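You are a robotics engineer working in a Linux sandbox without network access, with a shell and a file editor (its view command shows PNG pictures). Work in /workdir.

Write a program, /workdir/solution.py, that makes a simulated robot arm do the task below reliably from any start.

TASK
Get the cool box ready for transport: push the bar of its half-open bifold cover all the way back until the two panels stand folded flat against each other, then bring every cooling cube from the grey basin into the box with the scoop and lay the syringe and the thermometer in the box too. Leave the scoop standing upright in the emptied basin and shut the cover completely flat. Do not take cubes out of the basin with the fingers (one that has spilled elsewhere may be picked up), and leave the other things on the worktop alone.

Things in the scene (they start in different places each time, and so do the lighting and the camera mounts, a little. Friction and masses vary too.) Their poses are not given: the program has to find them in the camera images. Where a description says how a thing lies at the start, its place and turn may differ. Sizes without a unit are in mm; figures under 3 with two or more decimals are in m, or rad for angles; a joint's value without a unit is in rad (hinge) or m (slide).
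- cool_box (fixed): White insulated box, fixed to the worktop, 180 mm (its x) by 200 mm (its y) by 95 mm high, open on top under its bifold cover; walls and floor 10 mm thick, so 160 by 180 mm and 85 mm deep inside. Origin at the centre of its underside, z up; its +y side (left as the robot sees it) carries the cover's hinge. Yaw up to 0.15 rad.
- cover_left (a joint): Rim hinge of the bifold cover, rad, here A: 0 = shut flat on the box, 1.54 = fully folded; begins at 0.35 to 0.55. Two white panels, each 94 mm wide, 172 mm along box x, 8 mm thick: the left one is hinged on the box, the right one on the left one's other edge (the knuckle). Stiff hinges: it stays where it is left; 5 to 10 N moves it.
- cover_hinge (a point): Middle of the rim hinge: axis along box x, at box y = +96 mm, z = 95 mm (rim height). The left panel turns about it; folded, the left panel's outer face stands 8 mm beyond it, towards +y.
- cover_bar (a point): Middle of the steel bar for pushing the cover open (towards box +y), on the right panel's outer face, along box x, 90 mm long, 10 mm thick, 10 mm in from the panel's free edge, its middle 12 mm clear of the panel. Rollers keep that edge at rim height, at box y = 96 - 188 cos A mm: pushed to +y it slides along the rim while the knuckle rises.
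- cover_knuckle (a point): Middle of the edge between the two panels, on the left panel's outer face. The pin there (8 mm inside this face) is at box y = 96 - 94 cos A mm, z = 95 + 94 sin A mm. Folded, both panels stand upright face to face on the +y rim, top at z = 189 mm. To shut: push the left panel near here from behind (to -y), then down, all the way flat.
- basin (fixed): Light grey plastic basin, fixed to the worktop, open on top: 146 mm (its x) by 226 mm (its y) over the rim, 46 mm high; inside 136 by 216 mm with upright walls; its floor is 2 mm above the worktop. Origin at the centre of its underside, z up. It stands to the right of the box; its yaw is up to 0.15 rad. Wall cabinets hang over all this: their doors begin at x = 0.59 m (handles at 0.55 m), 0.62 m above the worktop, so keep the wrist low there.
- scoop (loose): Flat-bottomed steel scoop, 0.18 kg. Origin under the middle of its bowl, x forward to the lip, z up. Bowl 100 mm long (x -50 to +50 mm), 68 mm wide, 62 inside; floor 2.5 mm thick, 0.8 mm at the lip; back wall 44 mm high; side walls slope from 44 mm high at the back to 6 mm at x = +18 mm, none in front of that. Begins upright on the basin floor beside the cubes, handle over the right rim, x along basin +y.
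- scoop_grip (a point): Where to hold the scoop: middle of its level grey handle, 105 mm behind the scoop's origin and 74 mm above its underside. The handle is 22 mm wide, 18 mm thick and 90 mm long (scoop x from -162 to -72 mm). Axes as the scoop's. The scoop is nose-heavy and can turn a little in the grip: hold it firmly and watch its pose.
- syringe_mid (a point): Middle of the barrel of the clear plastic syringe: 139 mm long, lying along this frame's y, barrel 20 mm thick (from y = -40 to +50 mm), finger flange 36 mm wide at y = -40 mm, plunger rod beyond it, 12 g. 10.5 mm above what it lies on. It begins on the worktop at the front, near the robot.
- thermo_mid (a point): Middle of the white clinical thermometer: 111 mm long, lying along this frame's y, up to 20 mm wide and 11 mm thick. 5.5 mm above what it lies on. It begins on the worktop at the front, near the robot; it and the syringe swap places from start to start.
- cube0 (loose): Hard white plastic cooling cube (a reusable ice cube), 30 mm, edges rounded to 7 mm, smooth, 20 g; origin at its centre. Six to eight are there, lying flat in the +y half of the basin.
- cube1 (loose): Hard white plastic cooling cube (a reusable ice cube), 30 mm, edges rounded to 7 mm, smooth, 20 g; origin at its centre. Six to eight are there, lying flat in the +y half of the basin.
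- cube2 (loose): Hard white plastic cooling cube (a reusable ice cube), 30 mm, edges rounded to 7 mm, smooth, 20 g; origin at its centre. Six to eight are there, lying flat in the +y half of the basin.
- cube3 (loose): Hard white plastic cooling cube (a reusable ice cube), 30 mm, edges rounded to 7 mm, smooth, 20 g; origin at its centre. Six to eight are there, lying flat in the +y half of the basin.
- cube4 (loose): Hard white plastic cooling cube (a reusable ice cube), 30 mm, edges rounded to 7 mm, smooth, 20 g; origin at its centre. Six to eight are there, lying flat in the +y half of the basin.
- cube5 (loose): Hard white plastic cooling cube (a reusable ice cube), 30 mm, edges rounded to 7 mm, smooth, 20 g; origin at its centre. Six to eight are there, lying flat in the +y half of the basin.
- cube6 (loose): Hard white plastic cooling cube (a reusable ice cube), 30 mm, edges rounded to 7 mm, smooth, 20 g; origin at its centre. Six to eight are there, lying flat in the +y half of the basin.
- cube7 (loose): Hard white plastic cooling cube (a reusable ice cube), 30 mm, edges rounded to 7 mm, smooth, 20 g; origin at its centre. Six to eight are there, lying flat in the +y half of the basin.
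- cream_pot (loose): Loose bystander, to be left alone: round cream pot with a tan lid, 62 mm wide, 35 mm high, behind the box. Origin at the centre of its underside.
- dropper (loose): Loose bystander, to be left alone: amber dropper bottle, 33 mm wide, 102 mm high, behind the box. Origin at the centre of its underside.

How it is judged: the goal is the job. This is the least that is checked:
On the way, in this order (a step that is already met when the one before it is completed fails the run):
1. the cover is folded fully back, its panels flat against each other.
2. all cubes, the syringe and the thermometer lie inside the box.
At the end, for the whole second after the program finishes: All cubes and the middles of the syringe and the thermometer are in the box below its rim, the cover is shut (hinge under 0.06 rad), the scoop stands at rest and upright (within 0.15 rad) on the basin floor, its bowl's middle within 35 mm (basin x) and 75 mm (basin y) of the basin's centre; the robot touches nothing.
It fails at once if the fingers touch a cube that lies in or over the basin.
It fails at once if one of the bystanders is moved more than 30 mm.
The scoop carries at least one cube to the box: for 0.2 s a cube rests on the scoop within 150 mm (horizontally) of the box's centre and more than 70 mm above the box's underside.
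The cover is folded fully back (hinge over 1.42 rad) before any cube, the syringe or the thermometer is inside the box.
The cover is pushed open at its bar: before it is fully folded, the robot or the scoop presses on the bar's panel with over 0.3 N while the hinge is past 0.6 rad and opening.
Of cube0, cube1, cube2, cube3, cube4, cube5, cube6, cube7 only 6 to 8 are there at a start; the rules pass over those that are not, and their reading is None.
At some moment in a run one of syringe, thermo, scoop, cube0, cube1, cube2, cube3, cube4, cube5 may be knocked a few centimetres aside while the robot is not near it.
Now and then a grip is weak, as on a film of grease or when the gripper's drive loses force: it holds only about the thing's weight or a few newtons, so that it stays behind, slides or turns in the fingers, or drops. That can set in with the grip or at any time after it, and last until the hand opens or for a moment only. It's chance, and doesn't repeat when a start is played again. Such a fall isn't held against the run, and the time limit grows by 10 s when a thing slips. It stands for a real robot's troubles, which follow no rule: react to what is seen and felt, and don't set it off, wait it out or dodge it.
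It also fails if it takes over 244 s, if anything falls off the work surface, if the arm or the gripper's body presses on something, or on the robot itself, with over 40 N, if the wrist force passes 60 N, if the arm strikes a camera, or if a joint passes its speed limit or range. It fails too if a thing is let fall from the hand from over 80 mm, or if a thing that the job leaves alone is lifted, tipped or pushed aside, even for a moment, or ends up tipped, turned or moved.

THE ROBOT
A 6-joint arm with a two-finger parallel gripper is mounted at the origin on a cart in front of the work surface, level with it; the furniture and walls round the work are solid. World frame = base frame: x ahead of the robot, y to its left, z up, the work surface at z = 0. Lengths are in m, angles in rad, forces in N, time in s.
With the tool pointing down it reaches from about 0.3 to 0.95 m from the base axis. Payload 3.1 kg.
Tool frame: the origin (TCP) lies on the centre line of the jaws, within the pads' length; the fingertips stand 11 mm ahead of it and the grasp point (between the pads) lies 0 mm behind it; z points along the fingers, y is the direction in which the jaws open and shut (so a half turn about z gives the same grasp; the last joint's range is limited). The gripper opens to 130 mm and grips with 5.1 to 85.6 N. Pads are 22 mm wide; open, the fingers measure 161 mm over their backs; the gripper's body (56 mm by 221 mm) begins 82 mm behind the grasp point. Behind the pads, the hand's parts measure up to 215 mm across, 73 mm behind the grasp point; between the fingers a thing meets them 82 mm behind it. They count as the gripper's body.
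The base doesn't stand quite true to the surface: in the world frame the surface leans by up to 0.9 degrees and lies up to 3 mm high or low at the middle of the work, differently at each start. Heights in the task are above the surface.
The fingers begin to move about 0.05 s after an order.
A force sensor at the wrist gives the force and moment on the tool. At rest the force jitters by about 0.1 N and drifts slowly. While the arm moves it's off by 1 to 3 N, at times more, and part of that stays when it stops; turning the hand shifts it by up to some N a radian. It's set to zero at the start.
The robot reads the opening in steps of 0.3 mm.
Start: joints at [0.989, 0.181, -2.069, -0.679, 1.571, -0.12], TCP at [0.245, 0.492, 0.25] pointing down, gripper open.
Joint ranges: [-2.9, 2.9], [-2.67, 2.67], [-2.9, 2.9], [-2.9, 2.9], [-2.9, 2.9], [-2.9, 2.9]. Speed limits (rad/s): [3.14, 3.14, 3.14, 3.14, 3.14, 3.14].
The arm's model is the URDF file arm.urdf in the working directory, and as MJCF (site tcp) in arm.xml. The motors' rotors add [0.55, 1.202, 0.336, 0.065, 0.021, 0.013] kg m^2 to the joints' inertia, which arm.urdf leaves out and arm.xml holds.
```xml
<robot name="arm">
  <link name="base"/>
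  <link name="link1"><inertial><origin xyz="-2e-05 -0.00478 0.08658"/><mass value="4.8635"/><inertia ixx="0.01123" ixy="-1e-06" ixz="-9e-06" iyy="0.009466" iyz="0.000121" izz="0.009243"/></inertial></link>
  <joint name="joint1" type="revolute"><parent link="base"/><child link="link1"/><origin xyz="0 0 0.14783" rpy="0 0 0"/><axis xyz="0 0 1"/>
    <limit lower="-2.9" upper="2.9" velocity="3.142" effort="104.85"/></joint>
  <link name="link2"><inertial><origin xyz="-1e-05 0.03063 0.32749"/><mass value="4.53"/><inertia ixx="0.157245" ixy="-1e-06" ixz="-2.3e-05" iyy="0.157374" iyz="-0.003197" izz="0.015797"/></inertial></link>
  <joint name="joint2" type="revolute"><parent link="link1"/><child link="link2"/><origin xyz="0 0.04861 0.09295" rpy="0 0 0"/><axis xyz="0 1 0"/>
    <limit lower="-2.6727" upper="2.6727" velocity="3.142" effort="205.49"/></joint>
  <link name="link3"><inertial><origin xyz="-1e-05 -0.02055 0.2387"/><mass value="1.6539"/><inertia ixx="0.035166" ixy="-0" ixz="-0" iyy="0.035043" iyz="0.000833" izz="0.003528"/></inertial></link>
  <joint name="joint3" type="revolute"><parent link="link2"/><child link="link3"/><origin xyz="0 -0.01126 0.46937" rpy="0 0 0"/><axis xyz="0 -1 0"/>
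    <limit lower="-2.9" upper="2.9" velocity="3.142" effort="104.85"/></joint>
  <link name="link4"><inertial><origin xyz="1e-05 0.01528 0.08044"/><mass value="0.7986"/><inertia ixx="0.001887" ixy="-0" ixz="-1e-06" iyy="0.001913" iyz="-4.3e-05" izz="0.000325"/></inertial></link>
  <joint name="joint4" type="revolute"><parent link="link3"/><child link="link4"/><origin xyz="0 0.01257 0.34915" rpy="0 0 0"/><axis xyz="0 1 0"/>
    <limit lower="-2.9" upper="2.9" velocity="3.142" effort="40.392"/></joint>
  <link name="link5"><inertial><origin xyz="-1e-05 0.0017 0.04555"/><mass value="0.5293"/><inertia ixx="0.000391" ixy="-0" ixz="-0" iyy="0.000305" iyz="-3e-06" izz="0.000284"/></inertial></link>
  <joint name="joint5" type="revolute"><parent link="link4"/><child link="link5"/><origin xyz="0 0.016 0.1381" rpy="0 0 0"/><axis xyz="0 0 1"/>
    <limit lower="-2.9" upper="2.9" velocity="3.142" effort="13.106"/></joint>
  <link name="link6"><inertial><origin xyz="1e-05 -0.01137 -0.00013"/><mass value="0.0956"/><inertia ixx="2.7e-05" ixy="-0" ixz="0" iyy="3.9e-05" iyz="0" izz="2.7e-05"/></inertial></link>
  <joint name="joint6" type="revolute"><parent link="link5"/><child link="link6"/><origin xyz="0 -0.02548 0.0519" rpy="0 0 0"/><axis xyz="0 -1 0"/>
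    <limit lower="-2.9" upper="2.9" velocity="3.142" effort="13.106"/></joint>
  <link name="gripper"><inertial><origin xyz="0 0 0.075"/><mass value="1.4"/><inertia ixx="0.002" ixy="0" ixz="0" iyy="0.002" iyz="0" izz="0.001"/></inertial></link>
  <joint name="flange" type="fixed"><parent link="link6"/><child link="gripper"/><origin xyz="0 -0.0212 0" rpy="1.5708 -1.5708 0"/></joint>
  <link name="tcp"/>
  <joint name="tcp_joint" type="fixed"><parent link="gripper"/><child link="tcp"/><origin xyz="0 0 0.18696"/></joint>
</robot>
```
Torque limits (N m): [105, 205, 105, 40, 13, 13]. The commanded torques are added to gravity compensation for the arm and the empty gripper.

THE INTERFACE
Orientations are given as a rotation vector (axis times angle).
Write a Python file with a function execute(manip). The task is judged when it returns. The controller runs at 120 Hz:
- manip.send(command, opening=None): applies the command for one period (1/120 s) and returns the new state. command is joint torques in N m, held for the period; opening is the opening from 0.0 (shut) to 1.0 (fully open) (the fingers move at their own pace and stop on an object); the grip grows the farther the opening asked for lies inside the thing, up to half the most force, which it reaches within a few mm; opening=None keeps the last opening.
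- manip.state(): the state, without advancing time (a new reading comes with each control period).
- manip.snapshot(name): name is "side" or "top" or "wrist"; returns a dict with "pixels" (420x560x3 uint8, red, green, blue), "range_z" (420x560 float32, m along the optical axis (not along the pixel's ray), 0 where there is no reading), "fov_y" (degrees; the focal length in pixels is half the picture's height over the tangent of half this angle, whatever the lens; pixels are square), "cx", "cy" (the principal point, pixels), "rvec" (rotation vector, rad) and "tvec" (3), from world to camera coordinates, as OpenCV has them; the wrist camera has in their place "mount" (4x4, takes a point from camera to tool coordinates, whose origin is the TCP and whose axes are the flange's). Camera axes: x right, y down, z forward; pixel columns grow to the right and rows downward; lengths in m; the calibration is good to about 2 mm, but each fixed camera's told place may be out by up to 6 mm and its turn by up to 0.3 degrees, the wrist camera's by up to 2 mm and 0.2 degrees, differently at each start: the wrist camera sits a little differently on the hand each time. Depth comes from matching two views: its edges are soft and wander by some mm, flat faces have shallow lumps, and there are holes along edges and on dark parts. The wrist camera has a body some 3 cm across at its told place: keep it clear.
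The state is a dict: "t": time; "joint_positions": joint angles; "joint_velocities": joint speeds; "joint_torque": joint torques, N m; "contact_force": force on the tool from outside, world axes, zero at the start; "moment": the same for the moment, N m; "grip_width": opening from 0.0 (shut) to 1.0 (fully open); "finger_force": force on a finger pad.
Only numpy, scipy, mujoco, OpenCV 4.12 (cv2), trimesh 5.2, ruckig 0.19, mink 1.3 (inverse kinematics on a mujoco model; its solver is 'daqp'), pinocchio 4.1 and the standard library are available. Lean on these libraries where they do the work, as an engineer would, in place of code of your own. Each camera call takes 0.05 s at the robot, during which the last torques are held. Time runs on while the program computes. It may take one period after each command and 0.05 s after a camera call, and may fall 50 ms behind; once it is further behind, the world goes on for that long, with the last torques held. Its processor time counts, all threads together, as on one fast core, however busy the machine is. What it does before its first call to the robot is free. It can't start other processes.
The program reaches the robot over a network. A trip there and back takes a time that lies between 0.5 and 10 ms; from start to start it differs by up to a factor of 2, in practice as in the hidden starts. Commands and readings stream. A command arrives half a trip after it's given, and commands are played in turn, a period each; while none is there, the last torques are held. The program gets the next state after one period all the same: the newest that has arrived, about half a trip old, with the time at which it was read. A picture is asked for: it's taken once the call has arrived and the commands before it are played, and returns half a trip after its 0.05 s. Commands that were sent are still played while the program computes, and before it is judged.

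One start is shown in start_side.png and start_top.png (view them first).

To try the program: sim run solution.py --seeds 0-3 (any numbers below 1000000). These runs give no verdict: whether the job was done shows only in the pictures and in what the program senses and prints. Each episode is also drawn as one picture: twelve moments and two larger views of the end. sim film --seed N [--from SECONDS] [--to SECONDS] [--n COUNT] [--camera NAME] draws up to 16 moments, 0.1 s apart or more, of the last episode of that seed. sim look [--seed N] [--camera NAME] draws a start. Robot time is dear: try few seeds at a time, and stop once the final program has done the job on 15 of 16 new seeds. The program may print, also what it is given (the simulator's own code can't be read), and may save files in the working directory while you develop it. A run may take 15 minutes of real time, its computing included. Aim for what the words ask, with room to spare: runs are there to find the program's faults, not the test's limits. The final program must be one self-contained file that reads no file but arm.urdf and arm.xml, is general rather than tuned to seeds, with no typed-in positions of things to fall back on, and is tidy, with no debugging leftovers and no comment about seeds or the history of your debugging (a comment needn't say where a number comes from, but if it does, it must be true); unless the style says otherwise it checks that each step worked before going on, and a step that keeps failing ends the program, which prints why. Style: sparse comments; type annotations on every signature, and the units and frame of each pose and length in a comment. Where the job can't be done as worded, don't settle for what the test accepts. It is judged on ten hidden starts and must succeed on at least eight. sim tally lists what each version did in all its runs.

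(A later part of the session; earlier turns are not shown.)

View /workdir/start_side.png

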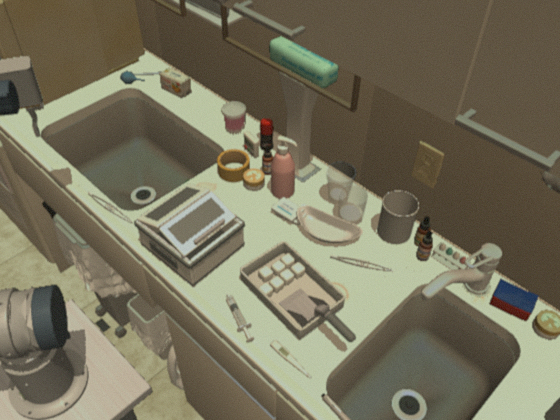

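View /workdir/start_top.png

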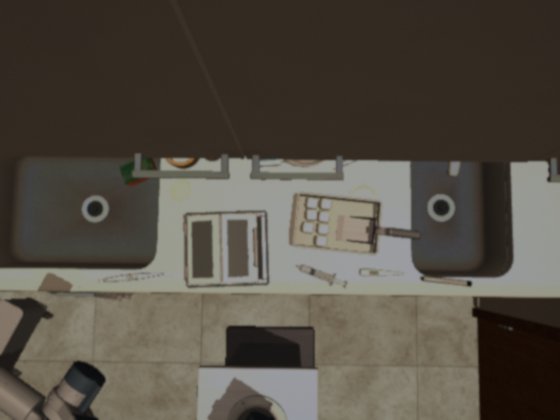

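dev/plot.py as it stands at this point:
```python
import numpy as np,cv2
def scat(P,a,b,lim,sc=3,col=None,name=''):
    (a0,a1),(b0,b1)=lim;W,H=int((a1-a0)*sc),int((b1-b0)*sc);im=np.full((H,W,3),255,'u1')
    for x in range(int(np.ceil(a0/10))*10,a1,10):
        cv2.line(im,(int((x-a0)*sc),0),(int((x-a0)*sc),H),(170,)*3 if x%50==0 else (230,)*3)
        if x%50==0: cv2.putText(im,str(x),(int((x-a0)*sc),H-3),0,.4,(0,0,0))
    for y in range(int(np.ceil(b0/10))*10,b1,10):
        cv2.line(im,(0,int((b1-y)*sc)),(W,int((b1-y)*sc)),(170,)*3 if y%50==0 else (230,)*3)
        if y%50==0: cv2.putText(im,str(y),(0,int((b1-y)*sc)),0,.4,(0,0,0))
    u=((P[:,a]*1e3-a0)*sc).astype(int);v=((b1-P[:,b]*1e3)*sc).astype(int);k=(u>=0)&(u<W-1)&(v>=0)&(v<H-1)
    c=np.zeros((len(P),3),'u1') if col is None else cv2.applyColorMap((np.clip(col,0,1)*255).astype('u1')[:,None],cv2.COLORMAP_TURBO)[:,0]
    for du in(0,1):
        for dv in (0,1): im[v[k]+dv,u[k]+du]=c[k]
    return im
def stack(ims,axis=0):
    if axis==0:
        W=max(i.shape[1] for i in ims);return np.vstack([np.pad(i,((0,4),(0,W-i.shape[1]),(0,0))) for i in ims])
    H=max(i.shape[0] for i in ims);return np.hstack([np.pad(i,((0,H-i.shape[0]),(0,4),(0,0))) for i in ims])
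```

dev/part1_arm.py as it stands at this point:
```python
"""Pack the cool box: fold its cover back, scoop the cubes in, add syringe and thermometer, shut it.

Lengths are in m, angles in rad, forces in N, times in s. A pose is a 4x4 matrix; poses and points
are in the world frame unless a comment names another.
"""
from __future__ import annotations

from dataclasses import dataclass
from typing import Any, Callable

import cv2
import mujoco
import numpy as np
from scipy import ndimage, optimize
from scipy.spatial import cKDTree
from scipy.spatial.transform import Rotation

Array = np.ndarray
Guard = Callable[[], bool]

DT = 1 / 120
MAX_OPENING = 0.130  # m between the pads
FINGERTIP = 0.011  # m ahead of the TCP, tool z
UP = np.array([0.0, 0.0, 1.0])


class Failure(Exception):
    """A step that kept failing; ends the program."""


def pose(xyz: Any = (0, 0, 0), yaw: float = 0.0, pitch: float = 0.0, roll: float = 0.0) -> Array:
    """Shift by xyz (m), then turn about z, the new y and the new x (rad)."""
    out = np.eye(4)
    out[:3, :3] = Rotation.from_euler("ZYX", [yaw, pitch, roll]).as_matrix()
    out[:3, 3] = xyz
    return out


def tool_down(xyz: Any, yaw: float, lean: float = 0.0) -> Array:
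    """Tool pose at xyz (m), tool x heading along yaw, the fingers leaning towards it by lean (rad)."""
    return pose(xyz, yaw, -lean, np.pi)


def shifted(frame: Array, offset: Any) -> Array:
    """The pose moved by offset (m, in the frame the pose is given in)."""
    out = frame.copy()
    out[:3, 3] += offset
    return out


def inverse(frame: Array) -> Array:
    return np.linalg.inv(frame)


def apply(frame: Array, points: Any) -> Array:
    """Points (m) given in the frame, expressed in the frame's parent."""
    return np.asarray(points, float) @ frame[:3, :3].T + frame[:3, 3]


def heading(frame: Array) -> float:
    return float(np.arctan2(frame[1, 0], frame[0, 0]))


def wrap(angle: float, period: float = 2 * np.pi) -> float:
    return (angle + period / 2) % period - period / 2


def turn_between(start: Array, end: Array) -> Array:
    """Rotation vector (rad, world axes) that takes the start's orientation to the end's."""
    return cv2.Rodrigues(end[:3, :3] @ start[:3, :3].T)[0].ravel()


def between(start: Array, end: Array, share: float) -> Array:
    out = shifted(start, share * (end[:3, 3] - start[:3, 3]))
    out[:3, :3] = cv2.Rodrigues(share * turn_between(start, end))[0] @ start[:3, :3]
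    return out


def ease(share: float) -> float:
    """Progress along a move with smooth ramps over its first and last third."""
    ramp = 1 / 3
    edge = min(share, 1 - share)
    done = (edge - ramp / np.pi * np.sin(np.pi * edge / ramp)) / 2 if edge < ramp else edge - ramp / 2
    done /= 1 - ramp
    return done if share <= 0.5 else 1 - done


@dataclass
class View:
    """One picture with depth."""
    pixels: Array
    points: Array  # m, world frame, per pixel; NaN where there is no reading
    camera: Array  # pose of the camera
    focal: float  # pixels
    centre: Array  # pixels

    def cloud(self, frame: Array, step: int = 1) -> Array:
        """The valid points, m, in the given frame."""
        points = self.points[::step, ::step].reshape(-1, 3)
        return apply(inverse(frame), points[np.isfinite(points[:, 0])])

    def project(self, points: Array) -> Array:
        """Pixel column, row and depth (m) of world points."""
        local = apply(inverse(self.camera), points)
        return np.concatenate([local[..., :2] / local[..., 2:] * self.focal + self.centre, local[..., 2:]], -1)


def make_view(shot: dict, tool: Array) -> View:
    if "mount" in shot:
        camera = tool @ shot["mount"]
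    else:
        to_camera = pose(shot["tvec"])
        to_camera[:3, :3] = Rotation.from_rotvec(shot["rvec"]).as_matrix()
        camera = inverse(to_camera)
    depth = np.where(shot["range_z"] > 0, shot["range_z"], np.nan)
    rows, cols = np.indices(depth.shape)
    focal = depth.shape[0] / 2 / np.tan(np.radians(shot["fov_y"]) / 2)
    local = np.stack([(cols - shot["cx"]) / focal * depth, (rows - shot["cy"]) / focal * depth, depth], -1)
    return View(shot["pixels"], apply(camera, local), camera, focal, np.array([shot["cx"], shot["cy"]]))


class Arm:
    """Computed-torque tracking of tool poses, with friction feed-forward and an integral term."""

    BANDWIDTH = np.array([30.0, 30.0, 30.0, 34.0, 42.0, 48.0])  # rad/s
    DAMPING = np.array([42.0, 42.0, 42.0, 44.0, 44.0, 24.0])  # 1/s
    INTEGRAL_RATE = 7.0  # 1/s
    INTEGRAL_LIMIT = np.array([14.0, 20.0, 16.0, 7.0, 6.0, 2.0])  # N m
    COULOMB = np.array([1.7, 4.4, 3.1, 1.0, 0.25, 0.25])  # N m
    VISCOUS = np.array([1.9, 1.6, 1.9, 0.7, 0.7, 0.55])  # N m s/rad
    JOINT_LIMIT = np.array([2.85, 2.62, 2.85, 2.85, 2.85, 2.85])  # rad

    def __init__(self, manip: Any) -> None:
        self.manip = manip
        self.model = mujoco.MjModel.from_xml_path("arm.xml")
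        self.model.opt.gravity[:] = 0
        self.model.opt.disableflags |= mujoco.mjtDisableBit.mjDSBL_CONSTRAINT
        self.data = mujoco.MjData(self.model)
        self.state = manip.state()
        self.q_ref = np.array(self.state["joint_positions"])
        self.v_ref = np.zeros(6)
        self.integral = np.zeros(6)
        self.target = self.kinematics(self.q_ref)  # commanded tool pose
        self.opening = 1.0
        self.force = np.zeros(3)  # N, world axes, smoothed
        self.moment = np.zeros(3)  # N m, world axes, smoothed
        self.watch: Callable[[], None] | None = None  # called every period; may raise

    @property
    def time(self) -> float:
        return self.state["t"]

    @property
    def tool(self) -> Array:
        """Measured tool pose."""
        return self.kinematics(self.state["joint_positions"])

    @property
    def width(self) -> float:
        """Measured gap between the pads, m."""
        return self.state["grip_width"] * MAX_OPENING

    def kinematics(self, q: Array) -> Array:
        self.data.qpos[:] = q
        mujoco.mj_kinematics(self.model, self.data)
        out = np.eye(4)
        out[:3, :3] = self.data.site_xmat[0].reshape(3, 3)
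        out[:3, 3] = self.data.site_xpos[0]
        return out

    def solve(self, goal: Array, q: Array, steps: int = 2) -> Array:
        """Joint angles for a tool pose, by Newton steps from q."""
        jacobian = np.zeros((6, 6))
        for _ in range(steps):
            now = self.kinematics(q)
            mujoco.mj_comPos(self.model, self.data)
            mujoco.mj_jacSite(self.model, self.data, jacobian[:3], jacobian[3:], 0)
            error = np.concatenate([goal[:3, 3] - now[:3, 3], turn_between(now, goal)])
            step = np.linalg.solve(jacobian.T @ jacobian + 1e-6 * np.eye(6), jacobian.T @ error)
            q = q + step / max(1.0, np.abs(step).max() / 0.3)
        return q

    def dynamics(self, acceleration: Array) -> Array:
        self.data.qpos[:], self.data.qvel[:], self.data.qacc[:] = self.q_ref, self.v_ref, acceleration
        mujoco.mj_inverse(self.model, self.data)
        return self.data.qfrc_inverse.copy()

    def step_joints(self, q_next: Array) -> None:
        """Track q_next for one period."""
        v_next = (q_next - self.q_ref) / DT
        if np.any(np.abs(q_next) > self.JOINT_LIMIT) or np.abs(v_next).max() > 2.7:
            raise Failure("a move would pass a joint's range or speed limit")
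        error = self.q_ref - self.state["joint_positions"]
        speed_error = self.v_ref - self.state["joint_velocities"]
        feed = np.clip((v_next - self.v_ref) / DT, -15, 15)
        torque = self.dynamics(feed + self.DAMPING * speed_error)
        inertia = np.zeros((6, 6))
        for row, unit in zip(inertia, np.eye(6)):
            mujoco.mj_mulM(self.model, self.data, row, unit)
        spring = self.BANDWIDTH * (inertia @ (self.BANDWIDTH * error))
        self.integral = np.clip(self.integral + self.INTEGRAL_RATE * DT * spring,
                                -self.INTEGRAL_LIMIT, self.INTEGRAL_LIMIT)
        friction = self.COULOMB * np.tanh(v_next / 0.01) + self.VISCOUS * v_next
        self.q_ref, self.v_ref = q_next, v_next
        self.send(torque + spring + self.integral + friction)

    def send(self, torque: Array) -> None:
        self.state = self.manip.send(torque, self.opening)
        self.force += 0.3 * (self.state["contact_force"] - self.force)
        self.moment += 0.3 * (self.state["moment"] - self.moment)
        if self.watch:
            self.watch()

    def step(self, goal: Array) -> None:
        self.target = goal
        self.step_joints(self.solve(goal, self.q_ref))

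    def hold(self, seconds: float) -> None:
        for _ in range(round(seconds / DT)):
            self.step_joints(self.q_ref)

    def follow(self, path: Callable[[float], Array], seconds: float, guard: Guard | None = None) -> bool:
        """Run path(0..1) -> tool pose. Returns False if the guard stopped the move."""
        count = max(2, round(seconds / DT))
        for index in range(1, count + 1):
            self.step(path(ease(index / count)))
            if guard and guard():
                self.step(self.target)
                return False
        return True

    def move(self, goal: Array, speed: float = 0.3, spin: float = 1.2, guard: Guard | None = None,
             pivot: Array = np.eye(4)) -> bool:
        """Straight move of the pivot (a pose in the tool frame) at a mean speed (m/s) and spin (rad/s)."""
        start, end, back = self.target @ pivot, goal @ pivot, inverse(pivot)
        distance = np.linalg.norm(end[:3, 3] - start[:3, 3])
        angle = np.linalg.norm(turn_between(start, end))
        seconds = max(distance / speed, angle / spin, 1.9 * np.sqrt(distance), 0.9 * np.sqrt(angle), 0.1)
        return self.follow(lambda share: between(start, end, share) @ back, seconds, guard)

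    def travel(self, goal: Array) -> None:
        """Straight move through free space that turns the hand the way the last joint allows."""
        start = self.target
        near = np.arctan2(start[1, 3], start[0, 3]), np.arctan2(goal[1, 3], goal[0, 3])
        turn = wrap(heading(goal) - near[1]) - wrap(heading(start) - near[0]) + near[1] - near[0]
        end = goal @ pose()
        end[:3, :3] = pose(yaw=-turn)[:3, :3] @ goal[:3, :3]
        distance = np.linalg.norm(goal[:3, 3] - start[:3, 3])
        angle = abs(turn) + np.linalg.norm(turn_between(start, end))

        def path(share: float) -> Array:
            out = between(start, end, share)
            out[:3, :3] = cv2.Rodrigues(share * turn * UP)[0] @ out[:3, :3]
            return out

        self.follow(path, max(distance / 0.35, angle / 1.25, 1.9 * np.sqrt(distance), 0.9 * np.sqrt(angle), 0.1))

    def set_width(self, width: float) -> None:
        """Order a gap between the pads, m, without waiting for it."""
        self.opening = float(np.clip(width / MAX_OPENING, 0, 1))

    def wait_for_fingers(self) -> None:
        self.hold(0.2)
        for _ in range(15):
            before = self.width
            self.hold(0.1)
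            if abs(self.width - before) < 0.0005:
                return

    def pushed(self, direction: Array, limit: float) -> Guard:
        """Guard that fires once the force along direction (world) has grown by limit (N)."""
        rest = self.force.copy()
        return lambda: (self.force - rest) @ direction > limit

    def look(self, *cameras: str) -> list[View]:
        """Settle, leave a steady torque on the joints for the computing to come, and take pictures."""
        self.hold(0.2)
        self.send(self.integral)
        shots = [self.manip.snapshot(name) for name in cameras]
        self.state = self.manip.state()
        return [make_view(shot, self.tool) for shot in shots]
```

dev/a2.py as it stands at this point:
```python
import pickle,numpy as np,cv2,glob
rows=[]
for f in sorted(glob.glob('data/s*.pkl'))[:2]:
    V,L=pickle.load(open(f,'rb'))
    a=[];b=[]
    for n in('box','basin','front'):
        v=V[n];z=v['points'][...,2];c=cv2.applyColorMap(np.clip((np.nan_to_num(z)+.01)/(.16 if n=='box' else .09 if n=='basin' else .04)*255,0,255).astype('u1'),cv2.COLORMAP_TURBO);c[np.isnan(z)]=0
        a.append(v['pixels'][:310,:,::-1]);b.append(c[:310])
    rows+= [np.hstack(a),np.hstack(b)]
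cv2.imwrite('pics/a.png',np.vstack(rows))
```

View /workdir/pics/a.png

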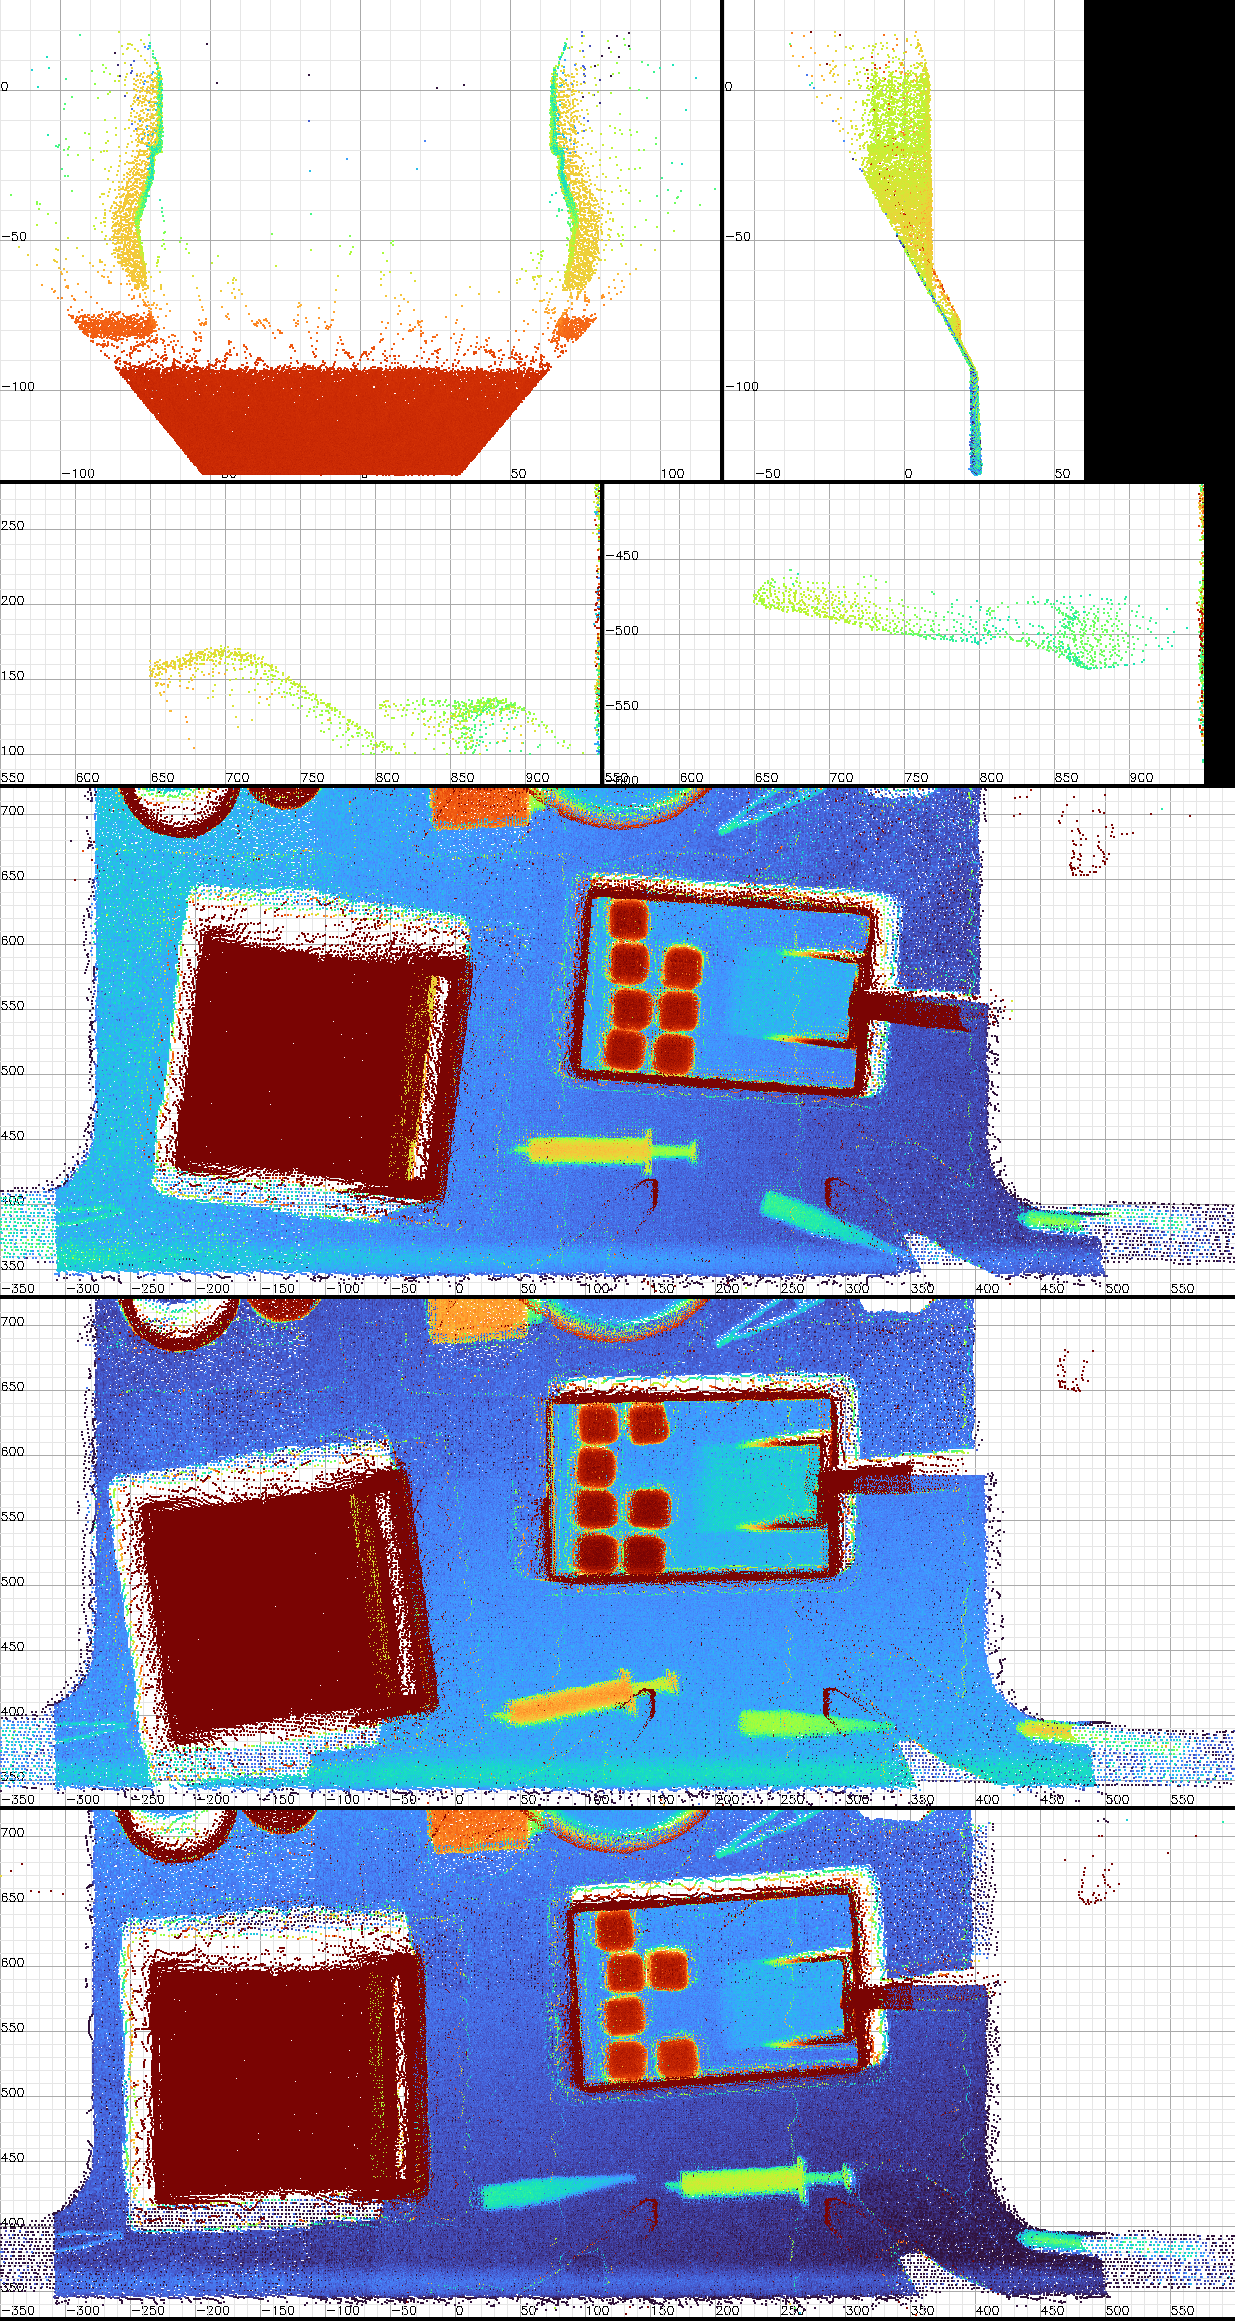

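```bash
cd /workdir; python - <<'E'
s=open('dev/part1_arm.py').read()
a=s.index('def make_view');b=s.index('class Arm')
s=s[:a]+'''def make_view(shot: dict, tool: Array) -> View:
    """Turn a snapshot into world points, without the smear along edges and the wrist camera's own hand."""
    depth = np.where(shot["range_z"] > 0, shot["range_z"], np.nan)
    focal = depth.shape[0] / 2 / np.tan(np.radians(shot["fov_y"]) / 2)
    depth[np.hypot(*np.gradient(depth)) * focal / depth > 4.5] = np.nan
    rows, cols = np.indices(depth.shape)
    local = np.stack([(cols - shot["cx"]) / focal * depth, (rows - shot["cy"]) / focal * depth, depth], -1)
    valid = np.isfinite(depth)
    if "mount" in shot:
        x, _, z = apply(shot["mount"], local[valid]).T
        valid[valid] = (z > 0.025) | ((x > 0.018) & (z > -0.05))
        camera = tool @ shot["mount"]
    else:
        to_camera = pose(shot["tvec"])
        to_camera[:3, :3] = Rotation.from_rotvec(shot["rvec"]).as_matrix()
        camera = inverse(to_camera)
    return View(apply(camera, local[valid]), shot["pixels"][valid].mean(1))


'''+s[b:]
a=s.index('@dataclass\nclass View');b=s.index('def make_view')
s=s[:a]+'''@dataclass
class View:
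    """What one picture shows."""
    points: Array  # m, world frame
    brightness: Array

    def cloud(self, frame: Array) -> Array:
        """The points, m, in the given frame."""
        return apply(inverse(frame), self.points)


'''+s[b:]
s=s.replace("end = goal @ pose()","end = goal.copy()")
open('dev/part1_arm.py','w').write(s)
E
cat > dev/part2_see.py <<'E'


# Shapes, as signed distances (m) of points given in the thing's own frame (m).

BOX_HALF = np.array([0.090, 0.100])
BOX_INSIDE = np.array([0.080, 0.090])
BOX_FLOOR, BOX_RIM = 0.010, 0.095
HINGE_Y, PANEL, PANEL_THICKNESS = 0.096, 0.094, 0.008
COVER_FOLDED = 1.54  # rad
BASIN_HALF = np.array([0.073, 0.113])
BASIN_INSIDE = np.array([0.068, 0.108])
BASIN_FLOOR, BASIN_RIM = 0.002, 0.046
BOWL_LENGTH, BOWL_HALF_WIDTH = 0.100, 0.034
LIP = pose((0.050, 0, 0))  # scoop frame
HANDLE = np.array([-0.101, 0.0, 0.074])  # where the scoop is held, scoop frame
CUBE = 0.030


def slab(points: Array, low: Any, high: Any) -> Array:
    x, y, z = (np.abs(points[:, k] - (low[k] + high[k]) / 2) - (high[k] - low[k]) / 2 for k in range(3))
    outside = np.sqrt(np.maximum(x, 0) ** 2 + np.maximum(y, 0) ** 2 + np.maximum(z, 0) ** 2)
    return outside + np.minimum(np.maximum(np.maximum(x, y), z), 0)


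def tub(points: Array, outside: Array, inside: Array, floor: float, rim: float) -> Array:
    return np.maximum(slab(points, (*-outside, -1), (*outside, rim)), -slab(points, (*-inside, floor), (*inside, 1)))


def basin_shape(points: Array) -> Array:
    return tub(points, BASIN_HALF, BASIN_INSIDE, BASIN_FLOOR, BASIN_RIM)


def left_panel(angle: float) -> Array:
    """Pose in the box frame: origin on the rim hinge, -y towards the knuckle, z out of the outer face."""
    return pose((0, HINGE_Y, BOX_RIM), roll=-angle)


def right_panel(angle: float) -> Array:
    """Pose in the box frame: origin on the free edge, y towards the knuckle, z out of the outer face."""
    return pose((0, HINGE_Y - 2 * PANEL * np.cos(angle), BOX_RIM), roll=angle)


BAR = np.array([0.0, 0.010, PANEL_THICKNESS + 0.012])  # right panel's frame
BAR_RADIUS = 0.005


def cover_shape(points: Array, angle: float) -> Array:
    left, right = apply(inverse(left_panel(angle)), points), apply(inverse(right_panel(angle)), points)
    bar = slab(right - BAR, (-0.042, 0, 0), (0.042, 0, 0)) - BAR_RADIUS
    return np.minimum.reduce([slab(left, (-0.086, -PANEL, 0), (0.086, 0, PANEL_THICKNESS)),
                              slab(right, (-0.086, 0, 0), (0.086, PANEL, PANEL_THICKNESS)), bar])


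def box_shape(points: Array, angle: float) -> Array:
    return np.minimum(tub(points, BOX_HALF, BOX_INSIDE, BOX_FLOOR, BOX_RIM), cover_shape(points, angle))


def scoop_shape(points: Array) -> Array:
    half = np.abs(points[:, 1])
    mirrored = np.column_stack([points[:, 0], half, points[:, 2]])
    x, z = points[:, 0], points[:, 2]
    floor = np.maximum(slab(points, (-0.05, -0.034, 0), (0.05, 0.034, 0.0025)), z - 0.0008 - 0.11 * (0.05 - x))
    back = slab(points, (-0.05, -0.034, 0), (-0.047, 0.034, 0.044))
    sides = np.maximum(slab(mirrored, (-0.05, 0.031, 0), (0.018, 0.034, 0.044)),
                       0.6 * (x - 0.018) + 0.8 * (z - 0.006))
    post = slab(points, (-0.052, -0.009, 0.040), (-0.047, 0.009, 0.070))
    neck = np.maximum(slab(points, (-0.075, -0.009, 0.064), (-0.047, 0.009, 0.081)),
                      0.5 * (x + 0.047) + 0.866 * (z - 0.071))
    handle = slab(points, (-0.156, -0.005, 0.071), (-0.078, 0.005, 0.077)) - 0.006
    return np.minimum.reduce([floor, back, sides, post, neck, handle])


# Fitting and height maps.

CELL = 0.002  # m


def thinned(points: Array, spacing: float) -> Array:
    """One point per cell of the given size (m)."""
    keys = np.floor(points / spacing).astype(np.int64) @ np.array([1 << 40, 1 << 20, 1])
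    return points[np.unique(keys, return_index=True)[1]]


def nudged(frame: Array, change: Array) -> Array:
    """The pose moved along and turned about its own axes by change (m, then a rotation vector)."""
    local = np.eye(4)
    local[:3, :3], local[:3, 3] = cv2.Rodrigues(change[3:6].copy())[0], change[:3]
    return frame @ local


def fit(shape: Callable[[Array], Array], points: Array, guess: Array, free: list[int],
        scales: tuple[float, ...] = (0.005, 0.0015)) -> Array:
    """Pose at which the shape meets the points. free indexes the changes that nudged() may make."""
    units = np.array([1, 1, 1, 10, 10, 10.0])
    for scale in scales:
        for _ in range(6):
            local = apply(inverse(guess), points)
            distance = shape(local)
            near = np.abs(distance) < 4 * scale
            local, distance = local[near], distance[near]
            normal = np.column_stack([(shape(local + 2e-4 * axis) - distance) / 2e-4 for axis in np.eye(3)])
            jacobian = (np.hstack([normal, np.cross(local, normal)]) * units)[:, free]
            weighted = jacobian / (1 + (distance[:, None] / scale) ** 2) ** 2
            change = np.zeros(6)
            change[free] = np.linalg.solve(weighted.T @ jacobian + np.eye(len(free)), weighted.T @ distance)
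            guess = nudged(guess, change * units)
            if np.abs(change).max() < scale / 30:
                break
    return guess


def agreement(distance: Array, scale: float) -> float:
    """Soft count of the points within scale (m) of a surface."""
    return float(np.maximum(0, 1 - (distance / scale) ** 2).sum())


@dataclass
class HeightMap:
    """Highest point (m) over each cell of some frame's x-y plane; NaN where nothing was seen."""
    height: Array
    low: Array  # m, the corner of the first cell
    cell: float  # m

    @staticmethod
    def of(points: Array, low: Any, high: Any, cell: float = CELL) -> HeightMap:
        low = np.asarray(low, float)
        height = np.full(np.ceil((high - low) / cell).astype(int), -np.inf)
        index = np.floor((points[:, :2] - low) / cell).astype(int)
        inside = np.all((index >= 0) & (index < height.shape), axis=1)
        np.maximum.at(height, tuple(index[inside].T), points[inside, 2])
        height = np.where(np.isinf(height), ndimage.median_filter(height, 3), height)
        return HeightMap(np.where(np.isinf(height), np.nan, height), low, cell)

    def points(self, mask: Array) -> Array:
        return np.column_stack([self.low + (np.argwhere(mask) + 0.5) * self.cell, self.height[mask]])

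    def parts(self, mask: Array, least: int) -> list[Array]:
        """Masks of the connected parts with at least that many cells, the largest first."""
        labels, _ = ndimage.label(mask, np.ones((3, 3)))
        sizes = np.bincount(labels.ravel())
        return [labels == k for k in np.argsort(-sizes) if k and sizes[k] >= least]


def within(points: Array, half: Array, margin: float = 0.0) -> Array:
    return (np.abs(points[:, 0]) < half[0] + margin) & (np.abs(points[:, 1]) < half[1] + margin)


def cube_tops(heights: HeightMap, floor: float) -> Array:
    """Middles of the tops of the cubes lying on a floor at the given height (m, the map's frame)."""
    rise = np.clip((np.nan_to_num(heights.height) - floor - 0.020) / 0.009, 0, 1)
    cover = ndimage.gaussian_filter(ndimage.uniform_filter(rise, 11, mode="constant"), 1.5, mode="constant")
    rows, cols = np.indices(cover.shape)
    tops = []
    while cover.max() > 0.42:
        row, col = np.unravel_index(cover.argmax(), cover.shape)
        distance = np.hypot(rows - row, cols - col) * heights.cell
        top = np.nan_to_num(heights.height[distance < 0.008]).max()
        tops.append([*(heights.low + (np.array([row, col]) + 0.5) * heights.cell), top])
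        cover[distance < 0.025] = 0
    return np.array(tops).reshape(-1, 3)


WORK_LOW, WORK_HIGH = np.array([0.30, -0.56]), np.array([0.80, 0.40])  # m, the searched part of the worktop


def fit_worktop(points: Array) -> Array:
    """Pose of the work surface: the world frame, tilted and raised onto it."""
    points = points[(np.abs(points[:, 2]) < 0.015) & np.all((points[:, :2] > WORK_LOW) & (points[:, :2] < WORK_HIGH), 1)]
    points = points[points[:, 0] > np.percentile(points[:, 0], 1) + 0.05][::7]  # the front edge is raised
    terms = np.column_stack([points[:, :2], np.ones(len(points))])
    keep = np.ones(len(points), bool)
    for band in (0.006, 0.003, 0.002, 0.0015, 0.0015):
        plane = np.linalg.lstsq(terms[keep], points[keep, 2], rcond=None)[0]
        keep = np.abs(terms @ plane - points[:, 2]) < band
    return pose((0, 0, plane[2]), pitch=-plane[0], roll=plane[1])


def rough_places(points: Array) -> tuple[Array, Array]:
    """Rough poses of box and basin from the fixed cameras' points, all in the worktop's frame."""
    heights = HeightMap.of(points[points[:, 2] < 0.2], WORK_LOW, WORK_HIGH, 0.004)
    level = np.nan_to_num(heights.height)
    span = np.arange(-40, 41) * heights.cell
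    grid = np.stack(np.meshgrid(span, span, [0], indexing="ij"), -1).reshape(-1, 3)

    def best_match(layer: Array, half: Array, band: float) -> Array:
        found = []
        for yaw in np.linspace(-0.2, 0.2, 9):
            edge = slab(apply(pose(yaw=-yaw), grid), (*-half, -1), (*half, 1)).reshape(len(span), -1)
            on, around = (edge < 0.002) & (edge > -band), (edge > 0.010) & (edge < 0.026)
            score = cv2.filter2D(layer.astype(np.float32), -1, on / on.sum() - around / around.sum(),
                                 borderType=cv2.BORDER_CONSTANT)
            found.append((score.max(), yaw, np.unravel_index(score.argmax(), score.shape)))
        score, yaw, index = max(found)
        if score < 0.3:
            raise Failure("the box or the basin cannot be seen")
        return pose((*(heights.low + (np.array(index) + 0.5) * heights.cell), 0), yaw)

    return best_match(level > 0.08, BOX_HALF, 1.0), best_match((level > 0.02) & (level < 0.06), BASIN_HALF, 0.007)


def cover_points(view: View, box: Array) -> Array:
    """The view's points on and above the box's rim, m, box frame."""
    local = view.cloud(box)
    return thinned(local[within(local, BOX_HALF, 0.025) & (local[:, 2] > 0.07) & (local[:, 2] < 0.21)], 0.004)


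def cover_angle(points: Array) -> float:
    """Hinge angle (rad) that fits points in the box frame."""
    points = points[points[:, 2] > BOX_RIM + 0.003]
    points = points[::max(1, len(points) // 500)]
    rough = max(np.arange(0, 1.6, 0.04), key=lambda angle: agreement(cover_shape(points, angle), 0.008))
    return float(max(rough + np.linspace(-0.03, 0.03, 13),
                     key=lambda angle: agreement(cover_shape(points, angle), 0.004)))


def fit_box(view: View, box: Array) -> tuple[Array, float]:
    """The box's pose and its cover's angle."""
    for scales in ((0.008, 0.004), (0.003, 0.0015), (0.0015,)):
        points = cover_points(view, box)
        angle = cover_angle(points)
        box = box @ fit(lambda local: box_shape(local, angle), points, np.eye(4), [0, 1, 5], scales)
    return box, angle


def fit_basin(view: View, basin: Array) -> Array:
    local = view.cloud(basin)
    local = local[within(local, BASIN_HALF, 0.015) & (local[:, 2] < 0.055)]
    walls = local[(local[:, 2] > 0.008) & (~within(local, BASIN_INSIDE, -0.015) | (local[:, 2] > 0.037))]
    return basin @ fit(basin_shape, thinned(walls, 0.003), np.eye(4), [0, 1, 5], (0.004, 0.0015))
E
cat > dev/a5.py <<'E'
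import pickle,glob,sys,time
exec(open('dev/part1_arm.py').read().replace('from __future__ import annotations','')+open('dev/part2_see.py').read().replace('-> HeightMap',''))
sys.path.insert(0,'dev');from plot import *
np.set_printoptions(precision=4,suppress=True,linewidth=160)
def conv(v):
    d=apply(inverse(v['camera']),v['points'])[...,2]; ok=np.isfinite(d)&~(np.hypot(*np.gradient(d))*v['focal']/d>4.5)&(d>.2)
    return View(v['points'][ok],v['pixels'][ok].mean(1))
ims=[]
for f in sorted(glob.glob('data/s*.pkl')):
    V,L=pickle.load(open(f,'rb'));V={k:conv(v) for k,v in V.items()}
    t=time.time()
    W=fit_worktop(V['top'].points);b,s=rough_places(np.vstack([V['top'].cloud(W),V['side'].cloud(W)]));print(b[:3,3],heading(b),s[:3,3],heading(s),time.time()-t)
    W=fit_worktop(np.vstack([V[n].points for n in('box','mid','basin')]));print(W[2])
    b,A=fit_box(V['box'],W@b);s=fit_basin(V['basin'],W@s);print(b[:3,3],heading(b),A,s[:3,3],heading(s),time.time()-t)
    b2,A=fit_box(V['mid'],b);s2=fit_basin(V['mid'],s);s3=fit_basin(V['front2'],s);print(b2[:3,3],heading(b2),A,s2[:3,3],heading(s2),s3[:3,3])
    P=V['basin'].cloud(s);P=P[within(P,BASIN_INSIDE,-.003)];print(cube_tops(HeightMap.of(P,-BASIN_INSIDE,BASIN_INSIDE),.002).T, np.median(P[P[:,2]<.004,2]))
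    P=V['basin'].cloud(s);P=P[within(P,BASIN_INSIDE,.1)&(P[:,2]>.0035)&(P[:,1]<.01)&(abs(P[:,0])<.062)&(basin_shape(P)>.0015)]
    S=fit(scoop_shape,thinned(P,.003),pose((0,-.05,.002),np.pi/2),[0,1,2,3,4,5],(.01,.004,.0015));print(S[:3,3],Rotation.from_matrix(S[:3,:3]).as_euler('ZYX'))
    Q=apply(inverse(S),P);d=scoop_shape(Q)
    Pb=cover_points(V['box'],b)
    ims.append(stack([scat(Q,0,2,((-130,60),(-10,100)),4,col=d/.008+.5),scat(Q,0,1,((-130,60),(-50,50)),4,col=d/.008+.5),scat(Pb,1,0,((-120,120),(-110,110)),2,col=box_shape(Pb,A)/.008+.5)],1))
cv2.imwrite('pics/a.png',stack(ims))
E
python dev/a5.py
```

View /workdir/pics/a.png

```text
[0.514 0.11  0.   ] -0.09999999999999999 [ 0.574 -0.198  0.   ] -0.04999999999999998 0.07787561416625977
[ 0.005   0.0104  0.9999 -0.0006]
[0.5066 0.1027 0.003 ] -0.12292609614572289 0.47 [ 0.5639 -0.2008  0.0001] -0.07379466434114834 0.1834394931793213
[0.5071 0.1012 0.003 ] -0.12083843822140541 0.49 [ 0.5635 -0.2052  0.0001] -0.06420993100142733 [ 0.5638 -0.1984  0.0002]
[[-0.019  -0.049  -0.049   0.017   0.049   0.017  -0.015 ]
 [ 0.063   0.029   0.067   0.069   0.071   0.027   0.027 ]
 [ 0.034   0.0338  0.0343  0.0338  0.034   0.0339  0.0348]] 0.0022661218864265995
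[ 0.0017 -0.0569  0.0027] [ 1.5105 -0.0186  0.0142]
[0.482 0.13  0.   ] 0.15 [ 0.578 -0.178  0.   ] 0.0 0.07138490676879883
[-0.0121 -0.0025  0.9999  0.0077]
[0.482  0.1269 0.0016] 0.13377338342713058 0.425 [ 0.5743 -0.1775  0.0013] 0.019115589265558546 0.15414929389953613
[0.482  0.1267 0.0016] 0.14019974579229577 0.45 [ 0.5753 -0.1803  0.0012] 0.01750244126516426 [ 0.5781 -0.1786  0.0012]
[[ 0.017   0.051  -0.051  -0.049   0.049  -0.015  -0.015 ]
 [ 0.069   0.067   0.031   0.069   0.029   0.027   0.069 ]
 [ 0.0347  0.0352  0.0347  0.0341  0.0343  0.0341  0.0346]] 0.0022963597295511612
[ 0.0008 -0.0537  0.0029] [ 1.5953 -0.0163  0.0122]
[0.514 0.122 0.   ] 0.04999999999999998 [ 0.586 -0.202  0.   ] 0.04999999999999998 0.06846880912780762
[ 0.0143  0.0023  0.9999 -0.0084]
[ 0.5136  0.1295 -0.0007] 0.026095243603683746 0.38 [ 0.5826 -0.2006 -0.0005] 0.07145941550367102 0.16746139526367188
[ 0.5139  0.1271 -0.0008] 0.02668895388561119 0.395 [ 0.5822 -0.2034 -0.0005] 0.06296314267492892 [ 0.5861 -0.1978 -0.0005]
[[ 0.051   0.017  -0.049   0.017  -0.051  -0.015  -0.013 ]
 [ 0.075   0.037   0.073   0.069   0.033   0.071  -0.099 ]
 [ 0.0351  0.0341  0.0342  0.0342  0.0345  0.0346  0.0784]] 0.0022371559321750093
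[-0.0131 -0.0487  0.0031] [ 1.5712 -0.0196 -0.0203]
```

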